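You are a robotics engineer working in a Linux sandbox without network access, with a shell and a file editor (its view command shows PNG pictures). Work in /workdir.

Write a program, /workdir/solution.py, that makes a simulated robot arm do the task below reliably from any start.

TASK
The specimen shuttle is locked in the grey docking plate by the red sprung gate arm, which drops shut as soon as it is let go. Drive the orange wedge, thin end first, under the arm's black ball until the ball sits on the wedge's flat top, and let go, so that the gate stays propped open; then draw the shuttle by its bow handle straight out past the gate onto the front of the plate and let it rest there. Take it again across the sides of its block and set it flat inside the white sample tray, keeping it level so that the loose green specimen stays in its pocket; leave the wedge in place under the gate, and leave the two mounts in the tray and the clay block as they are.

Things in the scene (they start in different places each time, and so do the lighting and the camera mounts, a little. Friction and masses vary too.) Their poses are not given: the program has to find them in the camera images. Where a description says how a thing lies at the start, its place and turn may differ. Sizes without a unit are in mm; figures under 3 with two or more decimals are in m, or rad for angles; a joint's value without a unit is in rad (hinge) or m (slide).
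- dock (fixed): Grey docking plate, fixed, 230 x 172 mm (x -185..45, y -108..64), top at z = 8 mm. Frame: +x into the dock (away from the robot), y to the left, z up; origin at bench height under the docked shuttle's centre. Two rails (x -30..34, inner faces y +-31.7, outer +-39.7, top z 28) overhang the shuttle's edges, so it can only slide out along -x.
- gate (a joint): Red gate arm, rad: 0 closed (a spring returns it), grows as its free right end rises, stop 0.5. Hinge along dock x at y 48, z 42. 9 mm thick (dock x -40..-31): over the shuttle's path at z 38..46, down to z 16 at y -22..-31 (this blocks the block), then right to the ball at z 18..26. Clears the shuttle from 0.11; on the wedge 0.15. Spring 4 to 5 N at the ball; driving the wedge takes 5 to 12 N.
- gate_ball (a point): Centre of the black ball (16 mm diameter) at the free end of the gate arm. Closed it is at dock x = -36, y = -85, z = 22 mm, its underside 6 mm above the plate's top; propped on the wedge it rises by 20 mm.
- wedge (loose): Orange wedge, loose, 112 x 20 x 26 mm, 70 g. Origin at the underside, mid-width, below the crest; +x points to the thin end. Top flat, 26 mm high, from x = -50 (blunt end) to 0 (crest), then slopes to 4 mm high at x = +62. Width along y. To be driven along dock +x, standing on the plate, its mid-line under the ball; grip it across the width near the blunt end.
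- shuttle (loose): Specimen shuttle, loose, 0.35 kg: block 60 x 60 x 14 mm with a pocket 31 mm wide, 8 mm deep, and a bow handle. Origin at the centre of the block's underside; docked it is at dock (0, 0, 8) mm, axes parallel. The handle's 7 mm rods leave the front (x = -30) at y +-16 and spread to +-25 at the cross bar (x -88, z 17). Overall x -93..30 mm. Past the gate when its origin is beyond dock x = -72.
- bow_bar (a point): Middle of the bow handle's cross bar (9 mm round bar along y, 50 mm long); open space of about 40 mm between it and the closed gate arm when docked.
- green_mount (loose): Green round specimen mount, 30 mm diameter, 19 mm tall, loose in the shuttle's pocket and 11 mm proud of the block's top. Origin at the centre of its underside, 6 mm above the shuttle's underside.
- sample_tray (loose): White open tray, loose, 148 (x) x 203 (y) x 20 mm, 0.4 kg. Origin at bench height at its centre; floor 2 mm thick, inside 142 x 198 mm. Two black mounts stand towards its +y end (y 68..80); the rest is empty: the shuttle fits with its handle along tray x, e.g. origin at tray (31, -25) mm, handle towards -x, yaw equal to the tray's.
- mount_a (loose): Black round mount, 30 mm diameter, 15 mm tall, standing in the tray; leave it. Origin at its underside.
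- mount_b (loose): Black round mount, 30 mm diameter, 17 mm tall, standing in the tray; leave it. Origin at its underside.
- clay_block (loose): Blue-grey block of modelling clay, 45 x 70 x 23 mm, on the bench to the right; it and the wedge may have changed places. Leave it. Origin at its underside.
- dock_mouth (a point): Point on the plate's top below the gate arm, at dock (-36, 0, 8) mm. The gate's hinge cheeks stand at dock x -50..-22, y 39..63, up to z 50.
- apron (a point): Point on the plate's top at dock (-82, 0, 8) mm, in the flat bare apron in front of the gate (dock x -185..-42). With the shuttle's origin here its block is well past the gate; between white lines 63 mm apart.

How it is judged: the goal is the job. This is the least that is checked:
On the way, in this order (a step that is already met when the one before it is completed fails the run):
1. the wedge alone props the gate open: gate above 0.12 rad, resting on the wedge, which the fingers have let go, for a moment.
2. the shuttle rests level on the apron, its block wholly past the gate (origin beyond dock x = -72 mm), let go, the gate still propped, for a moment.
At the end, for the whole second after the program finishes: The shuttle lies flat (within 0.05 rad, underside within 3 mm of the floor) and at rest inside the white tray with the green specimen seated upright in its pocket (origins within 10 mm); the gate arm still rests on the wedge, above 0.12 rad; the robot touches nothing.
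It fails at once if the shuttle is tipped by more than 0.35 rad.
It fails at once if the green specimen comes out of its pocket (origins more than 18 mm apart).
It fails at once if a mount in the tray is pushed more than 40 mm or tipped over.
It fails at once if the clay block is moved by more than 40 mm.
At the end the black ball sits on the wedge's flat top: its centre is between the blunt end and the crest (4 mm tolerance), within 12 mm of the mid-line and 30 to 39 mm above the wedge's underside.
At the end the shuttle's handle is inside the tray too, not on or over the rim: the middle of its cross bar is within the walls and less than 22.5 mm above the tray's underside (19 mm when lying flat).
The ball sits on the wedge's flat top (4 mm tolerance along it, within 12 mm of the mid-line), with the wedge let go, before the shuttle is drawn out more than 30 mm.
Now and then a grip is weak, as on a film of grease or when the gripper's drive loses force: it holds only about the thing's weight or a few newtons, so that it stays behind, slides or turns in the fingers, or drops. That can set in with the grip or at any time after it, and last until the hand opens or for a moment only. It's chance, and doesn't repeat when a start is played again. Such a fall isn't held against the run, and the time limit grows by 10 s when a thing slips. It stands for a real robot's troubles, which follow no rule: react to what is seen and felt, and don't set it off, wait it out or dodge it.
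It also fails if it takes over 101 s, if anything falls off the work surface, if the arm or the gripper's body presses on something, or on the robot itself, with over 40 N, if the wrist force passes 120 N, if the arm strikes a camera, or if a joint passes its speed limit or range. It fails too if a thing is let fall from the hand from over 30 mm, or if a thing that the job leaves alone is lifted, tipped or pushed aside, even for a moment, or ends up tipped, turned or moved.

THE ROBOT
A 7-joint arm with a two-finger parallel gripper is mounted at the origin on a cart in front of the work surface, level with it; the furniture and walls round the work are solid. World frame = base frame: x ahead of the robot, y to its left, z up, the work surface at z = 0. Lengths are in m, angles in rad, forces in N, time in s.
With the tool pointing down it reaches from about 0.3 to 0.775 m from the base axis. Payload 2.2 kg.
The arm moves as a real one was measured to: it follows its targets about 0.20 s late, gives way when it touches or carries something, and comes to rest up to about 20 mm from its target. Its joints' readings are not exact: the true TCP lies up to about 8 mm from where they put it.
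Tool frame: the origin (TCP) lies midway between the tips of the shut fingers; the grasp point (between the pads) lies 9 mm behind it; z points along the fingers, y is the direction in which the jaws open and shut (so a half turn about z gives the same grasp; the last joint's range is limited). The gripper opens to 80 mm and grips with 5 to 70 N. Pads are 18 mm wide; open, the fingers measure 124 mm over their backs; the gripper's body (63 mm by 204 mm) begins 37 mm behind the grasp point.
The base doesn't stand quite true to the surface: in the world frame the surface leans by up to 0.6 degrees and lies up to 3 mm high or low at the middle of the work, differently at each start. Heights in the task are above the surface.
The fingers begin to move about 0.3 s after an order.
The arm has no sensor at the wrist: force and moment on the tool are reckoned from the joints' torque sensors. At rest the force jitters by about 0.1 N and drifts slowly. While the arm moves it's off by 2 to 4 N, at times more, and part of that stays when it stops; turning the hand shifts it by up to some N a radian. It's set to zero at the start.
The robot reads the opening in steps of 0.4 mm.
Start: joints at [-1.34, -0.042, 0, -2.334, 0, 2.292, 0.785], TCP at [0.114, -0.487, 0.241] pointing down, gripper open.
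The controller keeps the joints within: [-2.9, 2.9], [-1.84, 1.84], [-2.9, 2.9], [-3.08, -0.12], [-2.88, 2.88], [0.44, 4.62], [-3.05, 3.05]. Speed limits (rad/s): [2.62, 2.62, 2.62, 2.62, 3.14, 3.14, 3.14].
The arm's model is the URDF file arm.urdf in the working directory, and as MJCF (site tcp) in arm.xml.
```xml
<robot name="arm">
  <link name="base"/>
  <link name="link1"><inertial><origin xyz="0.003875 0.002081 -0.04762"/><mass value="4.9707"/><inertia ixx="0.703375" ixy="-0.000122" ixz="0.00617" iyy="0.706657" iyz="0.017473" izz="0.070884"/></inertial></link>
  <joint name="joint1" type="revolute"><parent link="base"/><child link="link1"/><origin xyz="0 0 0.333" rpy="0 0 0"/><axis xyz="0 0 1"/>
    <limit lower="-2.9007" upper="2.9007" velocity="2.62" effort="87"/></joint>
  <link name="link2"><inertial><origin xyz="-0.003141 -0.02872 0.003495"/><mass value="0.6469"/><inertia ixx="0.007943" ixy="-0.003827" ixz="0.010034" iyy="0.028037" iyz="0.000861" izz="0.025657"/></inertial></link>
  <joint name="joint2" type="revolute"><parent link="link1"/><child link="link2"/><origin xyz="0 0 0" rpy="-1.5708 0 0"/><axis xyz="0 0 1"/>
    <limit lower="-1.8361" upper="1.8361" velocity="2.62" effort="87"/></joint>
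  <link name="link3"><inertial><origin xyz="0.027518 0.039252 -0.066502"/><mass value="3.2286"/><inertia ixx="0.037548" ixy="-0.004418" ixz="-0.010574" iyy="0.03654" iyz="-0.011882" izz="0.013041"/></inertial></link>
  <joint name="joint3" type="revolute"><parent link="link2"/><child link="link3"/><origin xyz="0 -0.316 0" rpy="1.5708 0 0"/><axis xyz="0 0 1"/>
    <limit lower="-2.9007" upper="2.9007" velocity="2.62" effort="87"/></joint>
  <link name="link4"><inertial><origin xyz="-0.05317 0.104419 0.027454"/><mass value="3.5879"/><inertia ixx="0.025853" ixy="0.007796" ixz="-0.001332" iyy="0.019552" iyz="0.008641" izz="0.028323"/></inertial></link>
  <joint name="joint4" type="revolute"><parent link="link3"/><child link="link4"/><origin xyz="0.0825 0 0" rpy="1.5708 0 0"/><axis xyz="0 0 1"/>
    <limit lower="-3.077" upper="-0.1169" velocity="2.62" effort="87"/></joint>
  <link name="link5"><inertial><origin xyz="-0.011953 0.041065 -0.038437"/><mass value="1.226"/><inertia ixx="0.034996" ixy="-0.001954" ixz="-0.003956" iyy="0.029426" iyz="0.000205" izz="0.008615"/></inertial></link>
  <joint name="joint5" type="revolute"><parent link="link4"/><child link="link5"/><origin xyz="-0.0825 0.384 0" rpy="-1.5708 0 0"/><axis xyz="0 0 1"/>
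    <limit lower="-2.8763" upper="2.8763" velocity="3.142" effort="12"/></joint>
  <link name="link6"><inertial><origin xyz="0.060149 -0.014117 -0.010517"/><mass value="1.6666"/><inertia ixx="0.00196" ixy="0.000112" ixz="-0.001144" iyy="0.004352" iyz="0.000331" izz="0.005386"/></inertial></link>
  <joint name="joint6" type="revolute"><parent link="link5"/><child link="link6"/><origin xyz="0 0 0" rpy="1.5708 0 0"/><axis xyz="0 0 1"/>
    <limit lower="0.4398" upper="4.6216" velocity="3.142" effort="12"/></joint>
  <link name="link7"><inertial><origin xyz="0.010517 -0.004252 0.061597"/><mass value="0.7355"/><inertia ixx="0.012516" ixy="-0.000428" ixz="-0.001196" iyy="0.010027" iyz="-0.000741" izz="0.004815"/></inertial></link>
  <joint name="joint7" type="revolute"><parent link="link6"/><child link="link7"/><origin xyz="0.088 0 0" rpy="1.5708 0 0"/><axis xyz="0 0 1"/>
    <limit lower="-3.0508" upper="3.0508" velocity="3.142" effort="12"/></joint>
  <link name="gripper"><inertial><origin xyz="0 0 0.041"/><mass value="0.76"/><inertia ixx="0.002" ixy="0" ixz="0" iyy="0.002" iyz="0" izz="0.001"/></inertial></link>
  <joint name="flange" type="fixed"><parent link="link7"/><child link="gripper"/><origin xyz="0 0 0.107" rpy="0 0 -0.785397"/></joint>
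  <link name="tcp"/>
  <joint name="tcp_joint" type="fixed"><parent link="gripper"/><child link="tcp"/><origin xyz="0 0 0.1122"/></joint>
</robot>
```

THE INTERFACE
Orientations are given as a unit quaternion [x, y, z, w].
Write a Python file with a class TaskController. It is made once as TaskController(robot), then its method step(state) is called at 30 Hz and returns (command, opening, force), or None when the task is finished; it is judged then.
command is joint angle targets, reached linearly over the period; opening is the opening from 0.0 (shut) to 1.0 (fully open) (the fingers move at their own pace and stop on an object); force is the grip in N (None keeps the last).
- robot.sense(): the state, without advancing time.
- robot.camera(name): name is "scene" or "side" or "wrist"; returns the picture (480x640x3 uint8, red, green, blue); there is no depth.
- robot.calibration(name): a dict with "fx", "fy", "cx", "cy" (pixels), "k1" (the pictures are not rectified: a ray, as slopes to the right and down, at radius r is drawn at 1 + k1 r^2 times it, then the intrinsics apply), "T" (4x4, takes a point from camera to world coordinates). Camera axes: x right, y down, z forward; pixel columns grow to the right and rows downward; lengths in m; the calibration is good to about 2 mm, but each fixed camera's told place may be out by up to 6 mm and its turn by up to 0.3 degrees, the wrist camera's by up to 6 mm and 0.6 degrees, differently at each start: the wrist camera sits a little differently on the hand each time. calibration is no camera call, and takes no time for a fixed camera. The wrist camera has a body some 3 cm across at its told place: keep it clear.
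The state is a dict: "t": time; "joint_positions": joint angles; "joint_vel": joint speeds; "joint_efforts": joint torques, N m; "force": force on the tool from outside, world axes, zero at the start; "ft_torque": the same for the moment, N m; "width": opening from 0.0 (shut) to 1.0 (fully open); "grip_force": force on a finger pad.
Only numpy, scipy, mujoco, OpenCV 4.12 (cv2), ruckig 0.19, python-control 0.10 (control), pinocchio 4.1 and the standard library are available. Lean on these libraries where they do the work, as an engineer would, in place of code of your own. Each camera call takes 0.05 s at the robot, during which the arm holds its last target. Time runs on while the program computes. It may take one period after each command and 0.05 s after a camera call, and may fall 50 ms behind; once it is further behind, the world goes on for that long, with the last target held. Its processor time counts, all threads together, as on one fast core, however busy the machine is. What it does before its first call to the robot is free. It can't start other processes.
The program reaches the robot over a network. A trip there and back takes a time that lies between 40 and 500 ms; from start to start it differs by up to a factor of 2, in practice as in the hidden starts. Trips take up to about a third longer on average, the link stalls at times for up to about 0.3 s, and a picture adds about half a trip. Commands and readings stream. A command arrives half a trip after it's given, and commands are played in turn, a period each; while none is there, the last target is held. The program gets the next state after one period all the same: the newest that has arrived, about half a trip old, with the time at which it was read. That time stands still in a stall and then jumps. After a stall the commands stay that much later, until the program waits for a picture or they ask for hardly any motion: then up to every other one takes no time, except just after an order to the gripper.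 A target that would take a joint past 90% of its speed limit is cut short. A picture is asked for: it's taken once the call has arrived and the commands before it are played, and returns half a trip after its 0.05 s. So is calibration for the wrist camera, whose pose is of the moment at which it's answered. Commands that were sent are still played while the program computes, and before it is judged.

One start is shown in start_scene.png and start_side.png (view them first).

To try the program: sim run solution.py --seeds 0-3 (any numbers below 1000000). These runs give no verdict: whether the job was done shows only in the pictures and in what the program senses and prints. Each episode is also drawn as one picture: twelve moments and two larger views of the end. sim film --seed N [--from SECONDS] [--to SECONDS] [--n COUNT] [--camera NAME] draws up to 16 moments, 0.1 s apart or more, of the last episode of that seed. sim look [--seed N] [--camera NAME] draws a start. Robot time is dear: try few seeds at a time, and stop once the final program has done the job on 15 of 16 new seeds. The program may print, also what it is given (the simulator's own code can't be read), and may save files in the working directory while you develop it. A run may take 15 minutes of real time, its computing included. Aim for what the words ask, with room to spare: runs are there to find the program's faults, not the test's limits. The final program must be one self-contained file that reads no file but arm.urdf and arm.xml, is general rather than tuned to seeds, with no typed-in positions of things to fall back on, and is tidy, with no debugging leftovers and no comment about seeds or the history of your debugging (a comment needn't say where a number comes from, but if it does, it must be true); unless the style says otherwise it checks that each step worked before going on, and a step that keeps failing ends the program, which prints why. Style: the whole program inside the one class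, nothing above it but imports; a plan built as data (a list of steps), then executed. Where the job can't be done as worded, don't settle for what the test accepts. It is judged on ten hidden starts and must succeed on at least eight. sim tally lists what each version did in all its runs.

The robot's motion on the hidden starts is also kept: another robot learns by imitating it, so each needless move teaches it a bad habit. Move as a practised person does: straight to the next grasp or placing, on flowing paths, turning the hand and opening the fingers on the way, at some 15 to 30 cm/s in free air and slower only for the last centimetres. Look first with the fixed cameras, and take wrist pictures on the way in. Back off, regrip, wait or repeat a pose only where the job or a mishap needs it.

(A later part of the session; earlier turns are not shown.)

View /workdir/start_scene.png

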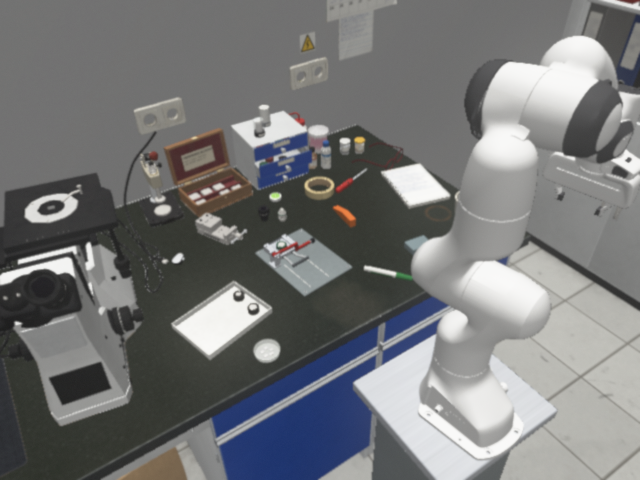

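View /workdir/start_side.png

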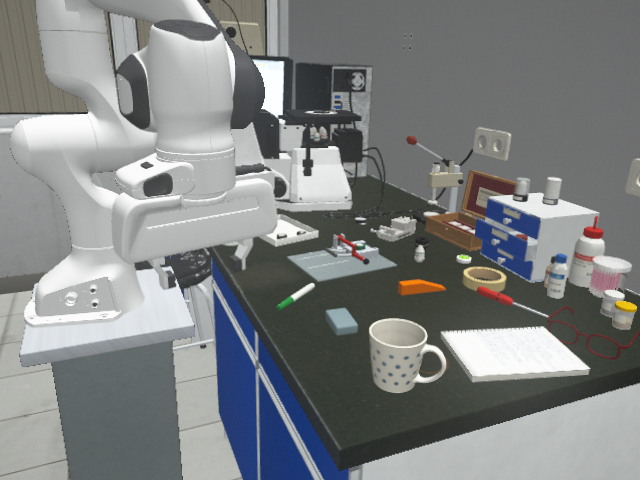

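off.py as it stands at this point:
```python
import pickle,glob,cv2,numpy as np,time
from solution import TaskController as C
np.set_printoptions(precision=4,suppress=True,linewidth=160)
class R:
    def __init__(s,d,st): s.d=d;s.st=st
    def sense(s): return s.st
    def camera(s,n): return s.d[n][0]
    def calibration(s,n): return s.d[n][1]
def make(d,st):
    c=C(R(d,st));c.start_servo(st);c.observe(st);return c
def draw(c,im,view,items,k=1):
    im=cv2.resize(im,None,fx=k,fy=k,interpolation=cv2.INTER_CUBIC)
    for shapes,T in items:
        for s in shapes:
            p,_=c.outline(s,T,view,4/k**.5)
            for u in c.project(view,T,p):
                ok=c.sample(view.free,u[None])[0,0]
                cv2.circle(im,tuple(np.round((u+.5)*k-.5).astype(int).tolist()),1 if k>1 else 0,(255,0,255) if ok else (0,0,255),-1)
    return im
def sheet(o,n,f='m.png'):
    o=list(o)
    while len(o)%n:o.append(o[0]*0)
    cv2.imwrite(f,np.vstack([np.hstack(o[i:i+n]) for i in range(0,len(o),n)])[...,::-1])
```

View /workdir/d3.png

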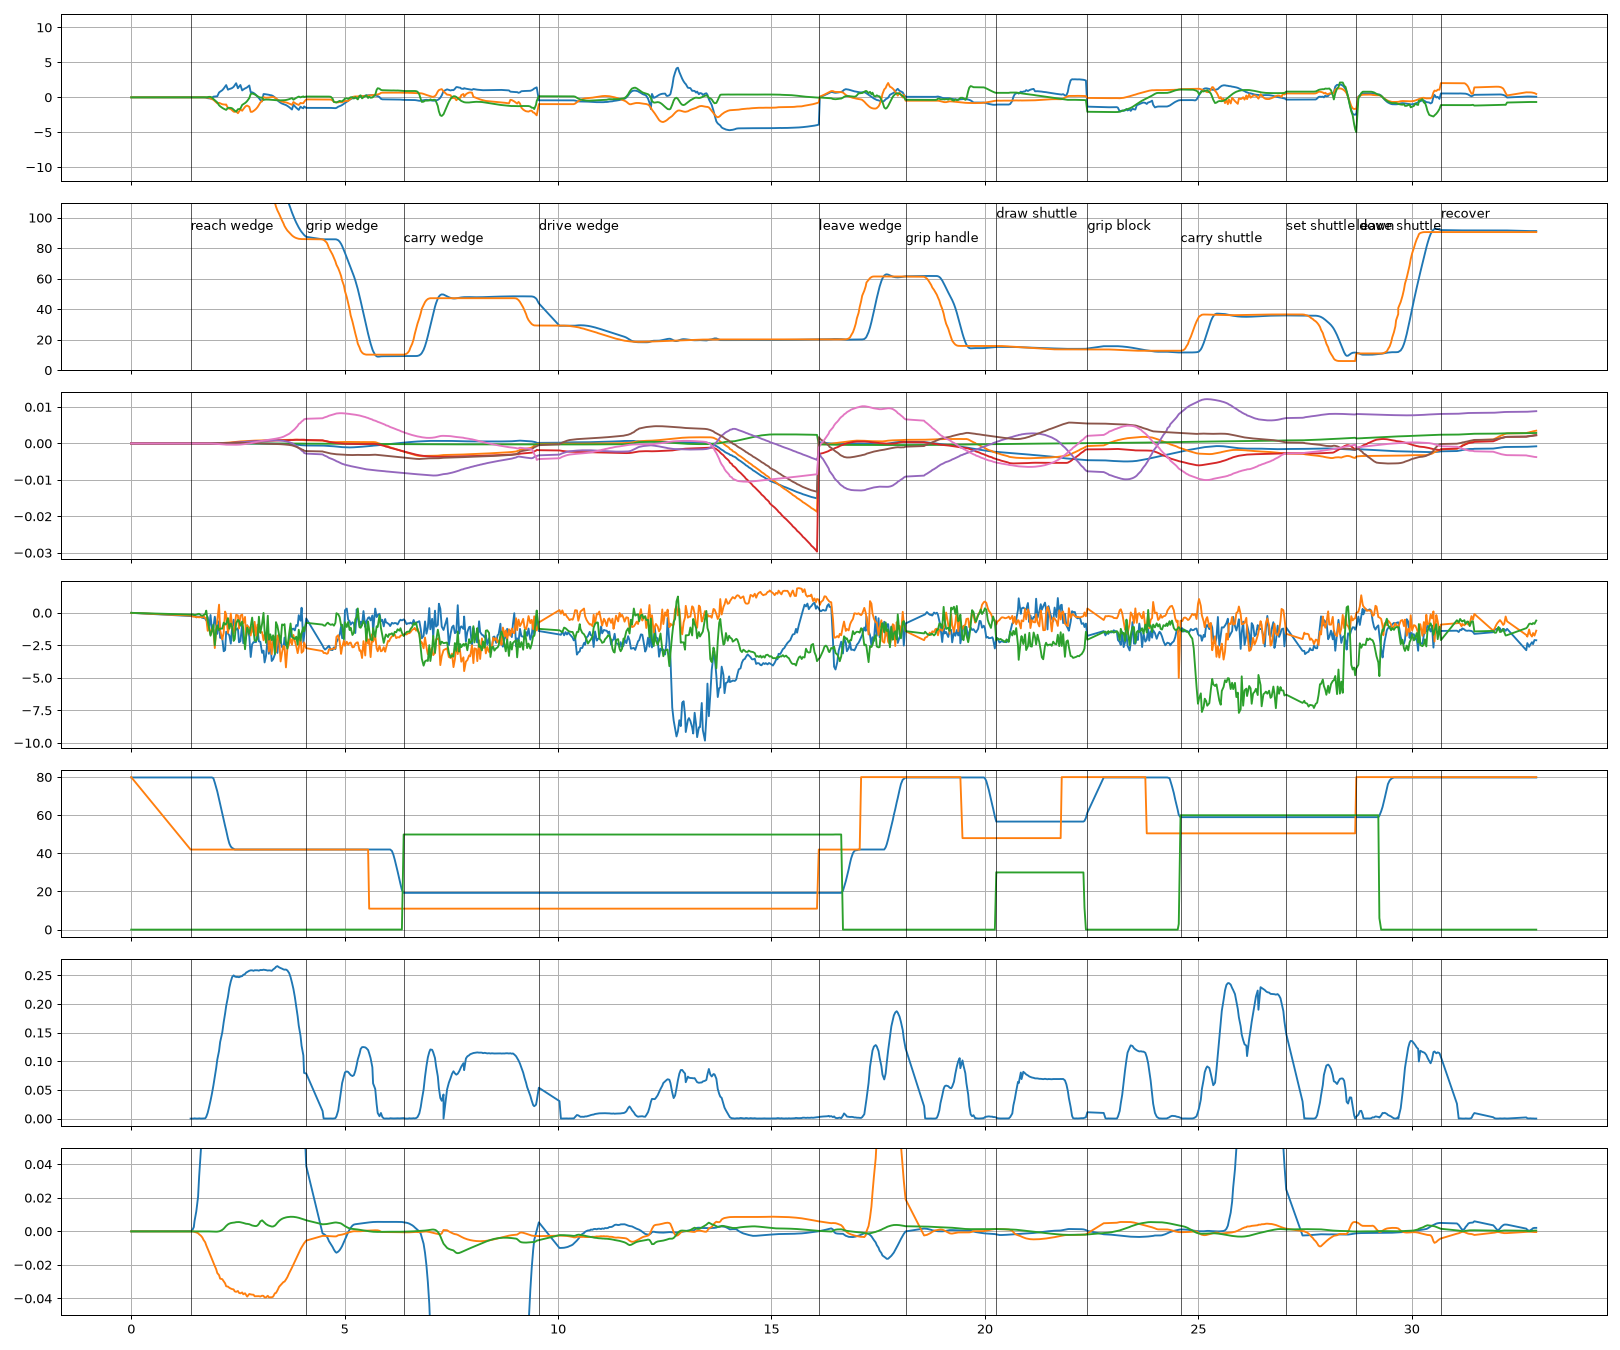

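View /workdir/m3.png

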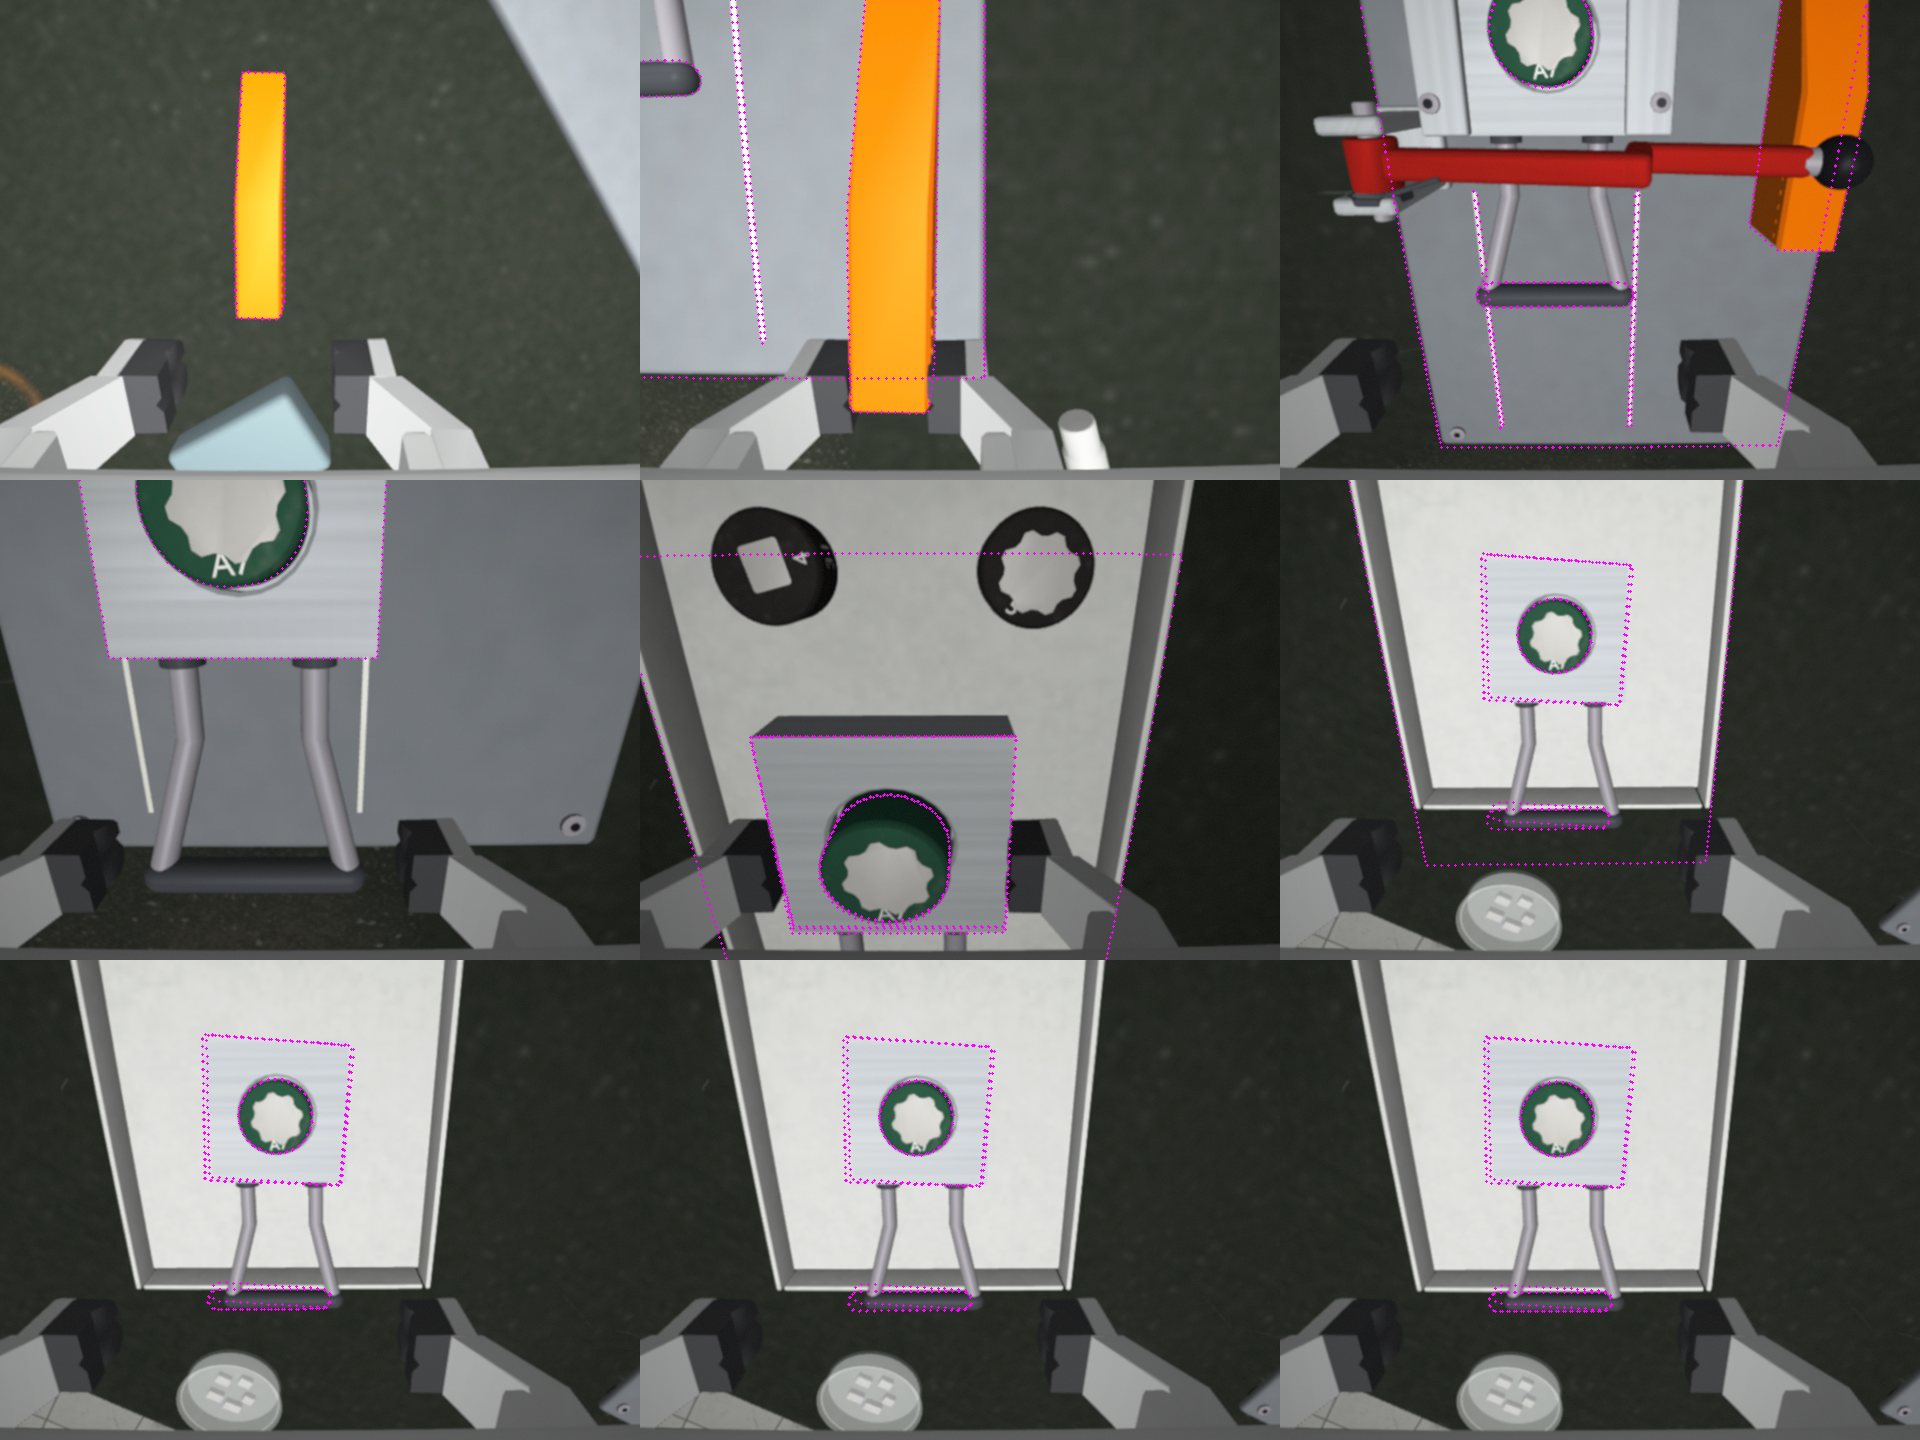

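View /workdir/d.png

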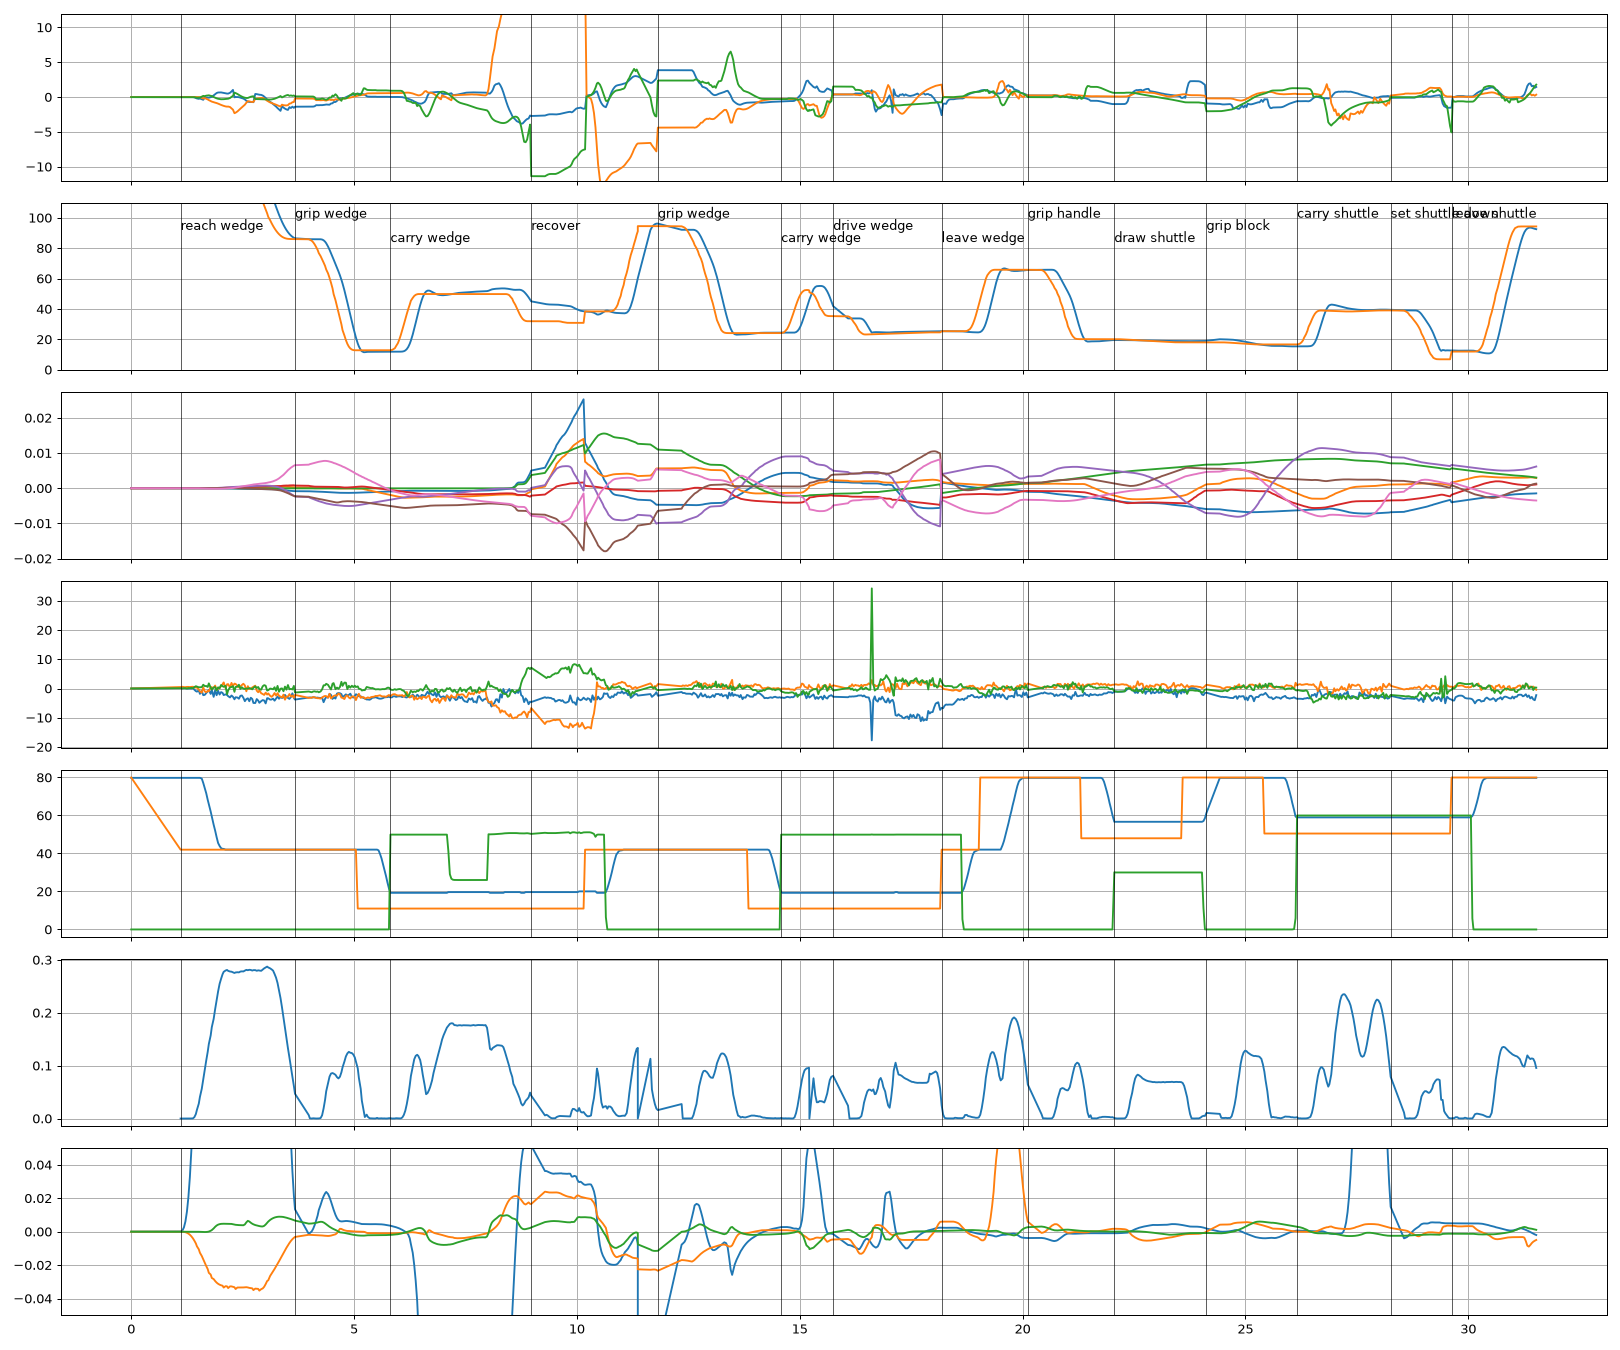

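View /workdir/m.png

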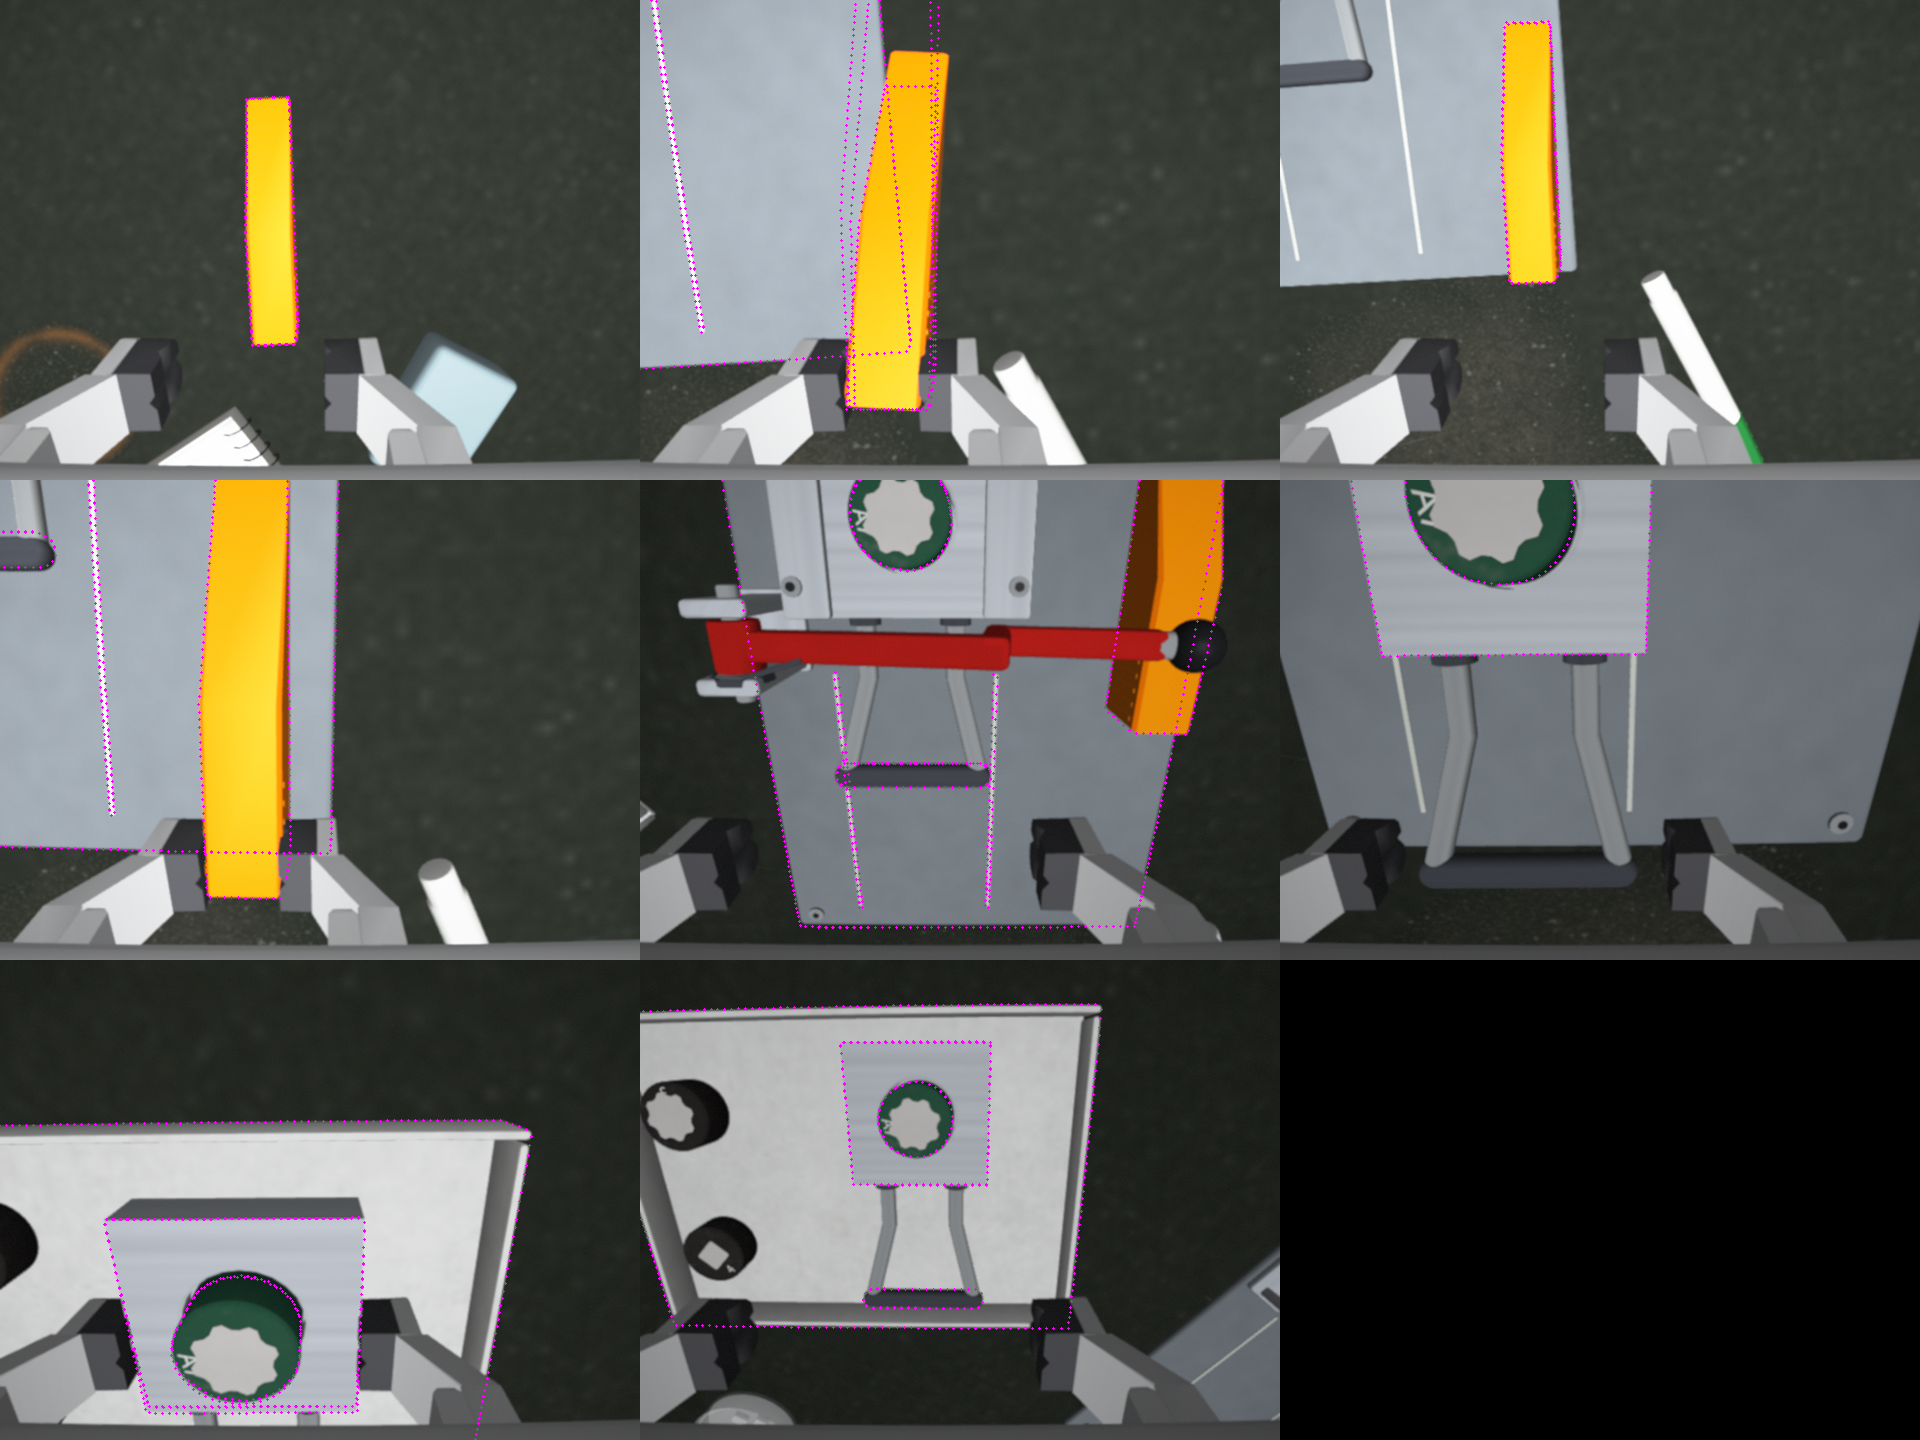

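```bash
cd /workdir; cat > t9.py <<'E'
from off import *
from scipy.optimize import minimize
c=C(None);D=[]
for f in sorted(glob.glob('data/r*'))[1:]:
    log,pics,cal,mount=pickle.load(open(f,'rb'))
    for n,im,st,fits in pics:
        if fits and fits[0][0]=='draw shuttle' and fits[0][3][1]>.9: D.append((c.make_view(im,cal[n],fits[0][4]),fits[0][3][0]))
        if fits and fits[0][0]=='leave shuttle' and fits[1][3][1]>.85: D.append((c.make_view(im,cal[n],fits[1][4]),fits[1][3][0]))
print(len(D))
a=np.linspace(0,2*np.pi,16,endpoint=False);ring=np.c_[0*a,np.cos(a),np.sin(a)]
def sh(g):
    xb,z,r,ye=g
    return [c.Shape(np.vstack([r*ring+np.array(p)*[1,s,1] for p in seg])*1e-3,'light',0) for s in(-1,1) for seg in(((-34,16,z),(xb,16,z)),((xb,16,z),(-88,ye,17)))]
def cost(g): return -sum(c.contrast(sh(g),T,v,np.zeros((1,3)),1.5)[0] for v,T in D)
import itertools
R=sorted((cost((xb,z,3.5,ye)),xb,z,ye) for xb in range(-56,-43,2) for z in range(4,13) for ye in(24,25));print(R[:5])
d=pickle.load(open(sorted(glob.glob('data/f*'))[0],'rb'))
def bp(n,u,z=0):
    k=d[n][1];r=k['T'][:3,:3]@[(u[0]-k['cx'])/k['fx'],(u[1]-k['cy'])/k['fy'],1];return k['T'][:3,3]+r*(z-k['T'][2,3])/r[2]
print('mug',bp('side',(397,382)),bp('side',(397,369)),bp('side',(375,370)),[bp('side',(398,312),z) for z in (.08,.1)])
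print('scope',bp('scene',(138,385)),bp('scene',(130,300)),bp('scene',(148,305),.05))
cv2.imwrite('m.png',cv2.resize(np.hstack([d['scene'][0],d['side'][0]]),None,fx=1.5,fy=1.5)[...,::-1])
E
python t9.py; python show.py data/r1799221505.402.pkl >/dev/null; python t9.py >/dev/null
```

View /workdir/m.png

View /workdir/d.png

```text
12
[(np.float64(-4.181535241914011), -52, 7, 25), (np.float64(-4.1138833238397075), -54, 7, 25), (np.float64(-4.079346886549623), -50, 7, 25), (np.float64(-4.073703271736726), -54, 8, 25), (np.float64(-3.997514497171324), -52, 8, 25)]
mug [ 0.4094 -0.5019  0.    ] [ 0.4272 -0.4713  0.    ] [ 0.3918 -0.4585  0.    ] [array([ 0.453 , -0.4243,  0.08  ]), array([ 0.4349, -0.4541,  0.1   ])]
scope [0.3776 0.59   0.    ] [0.6403 0.5289 0.    ] [0.5503 0.4999 0.05  ]
```

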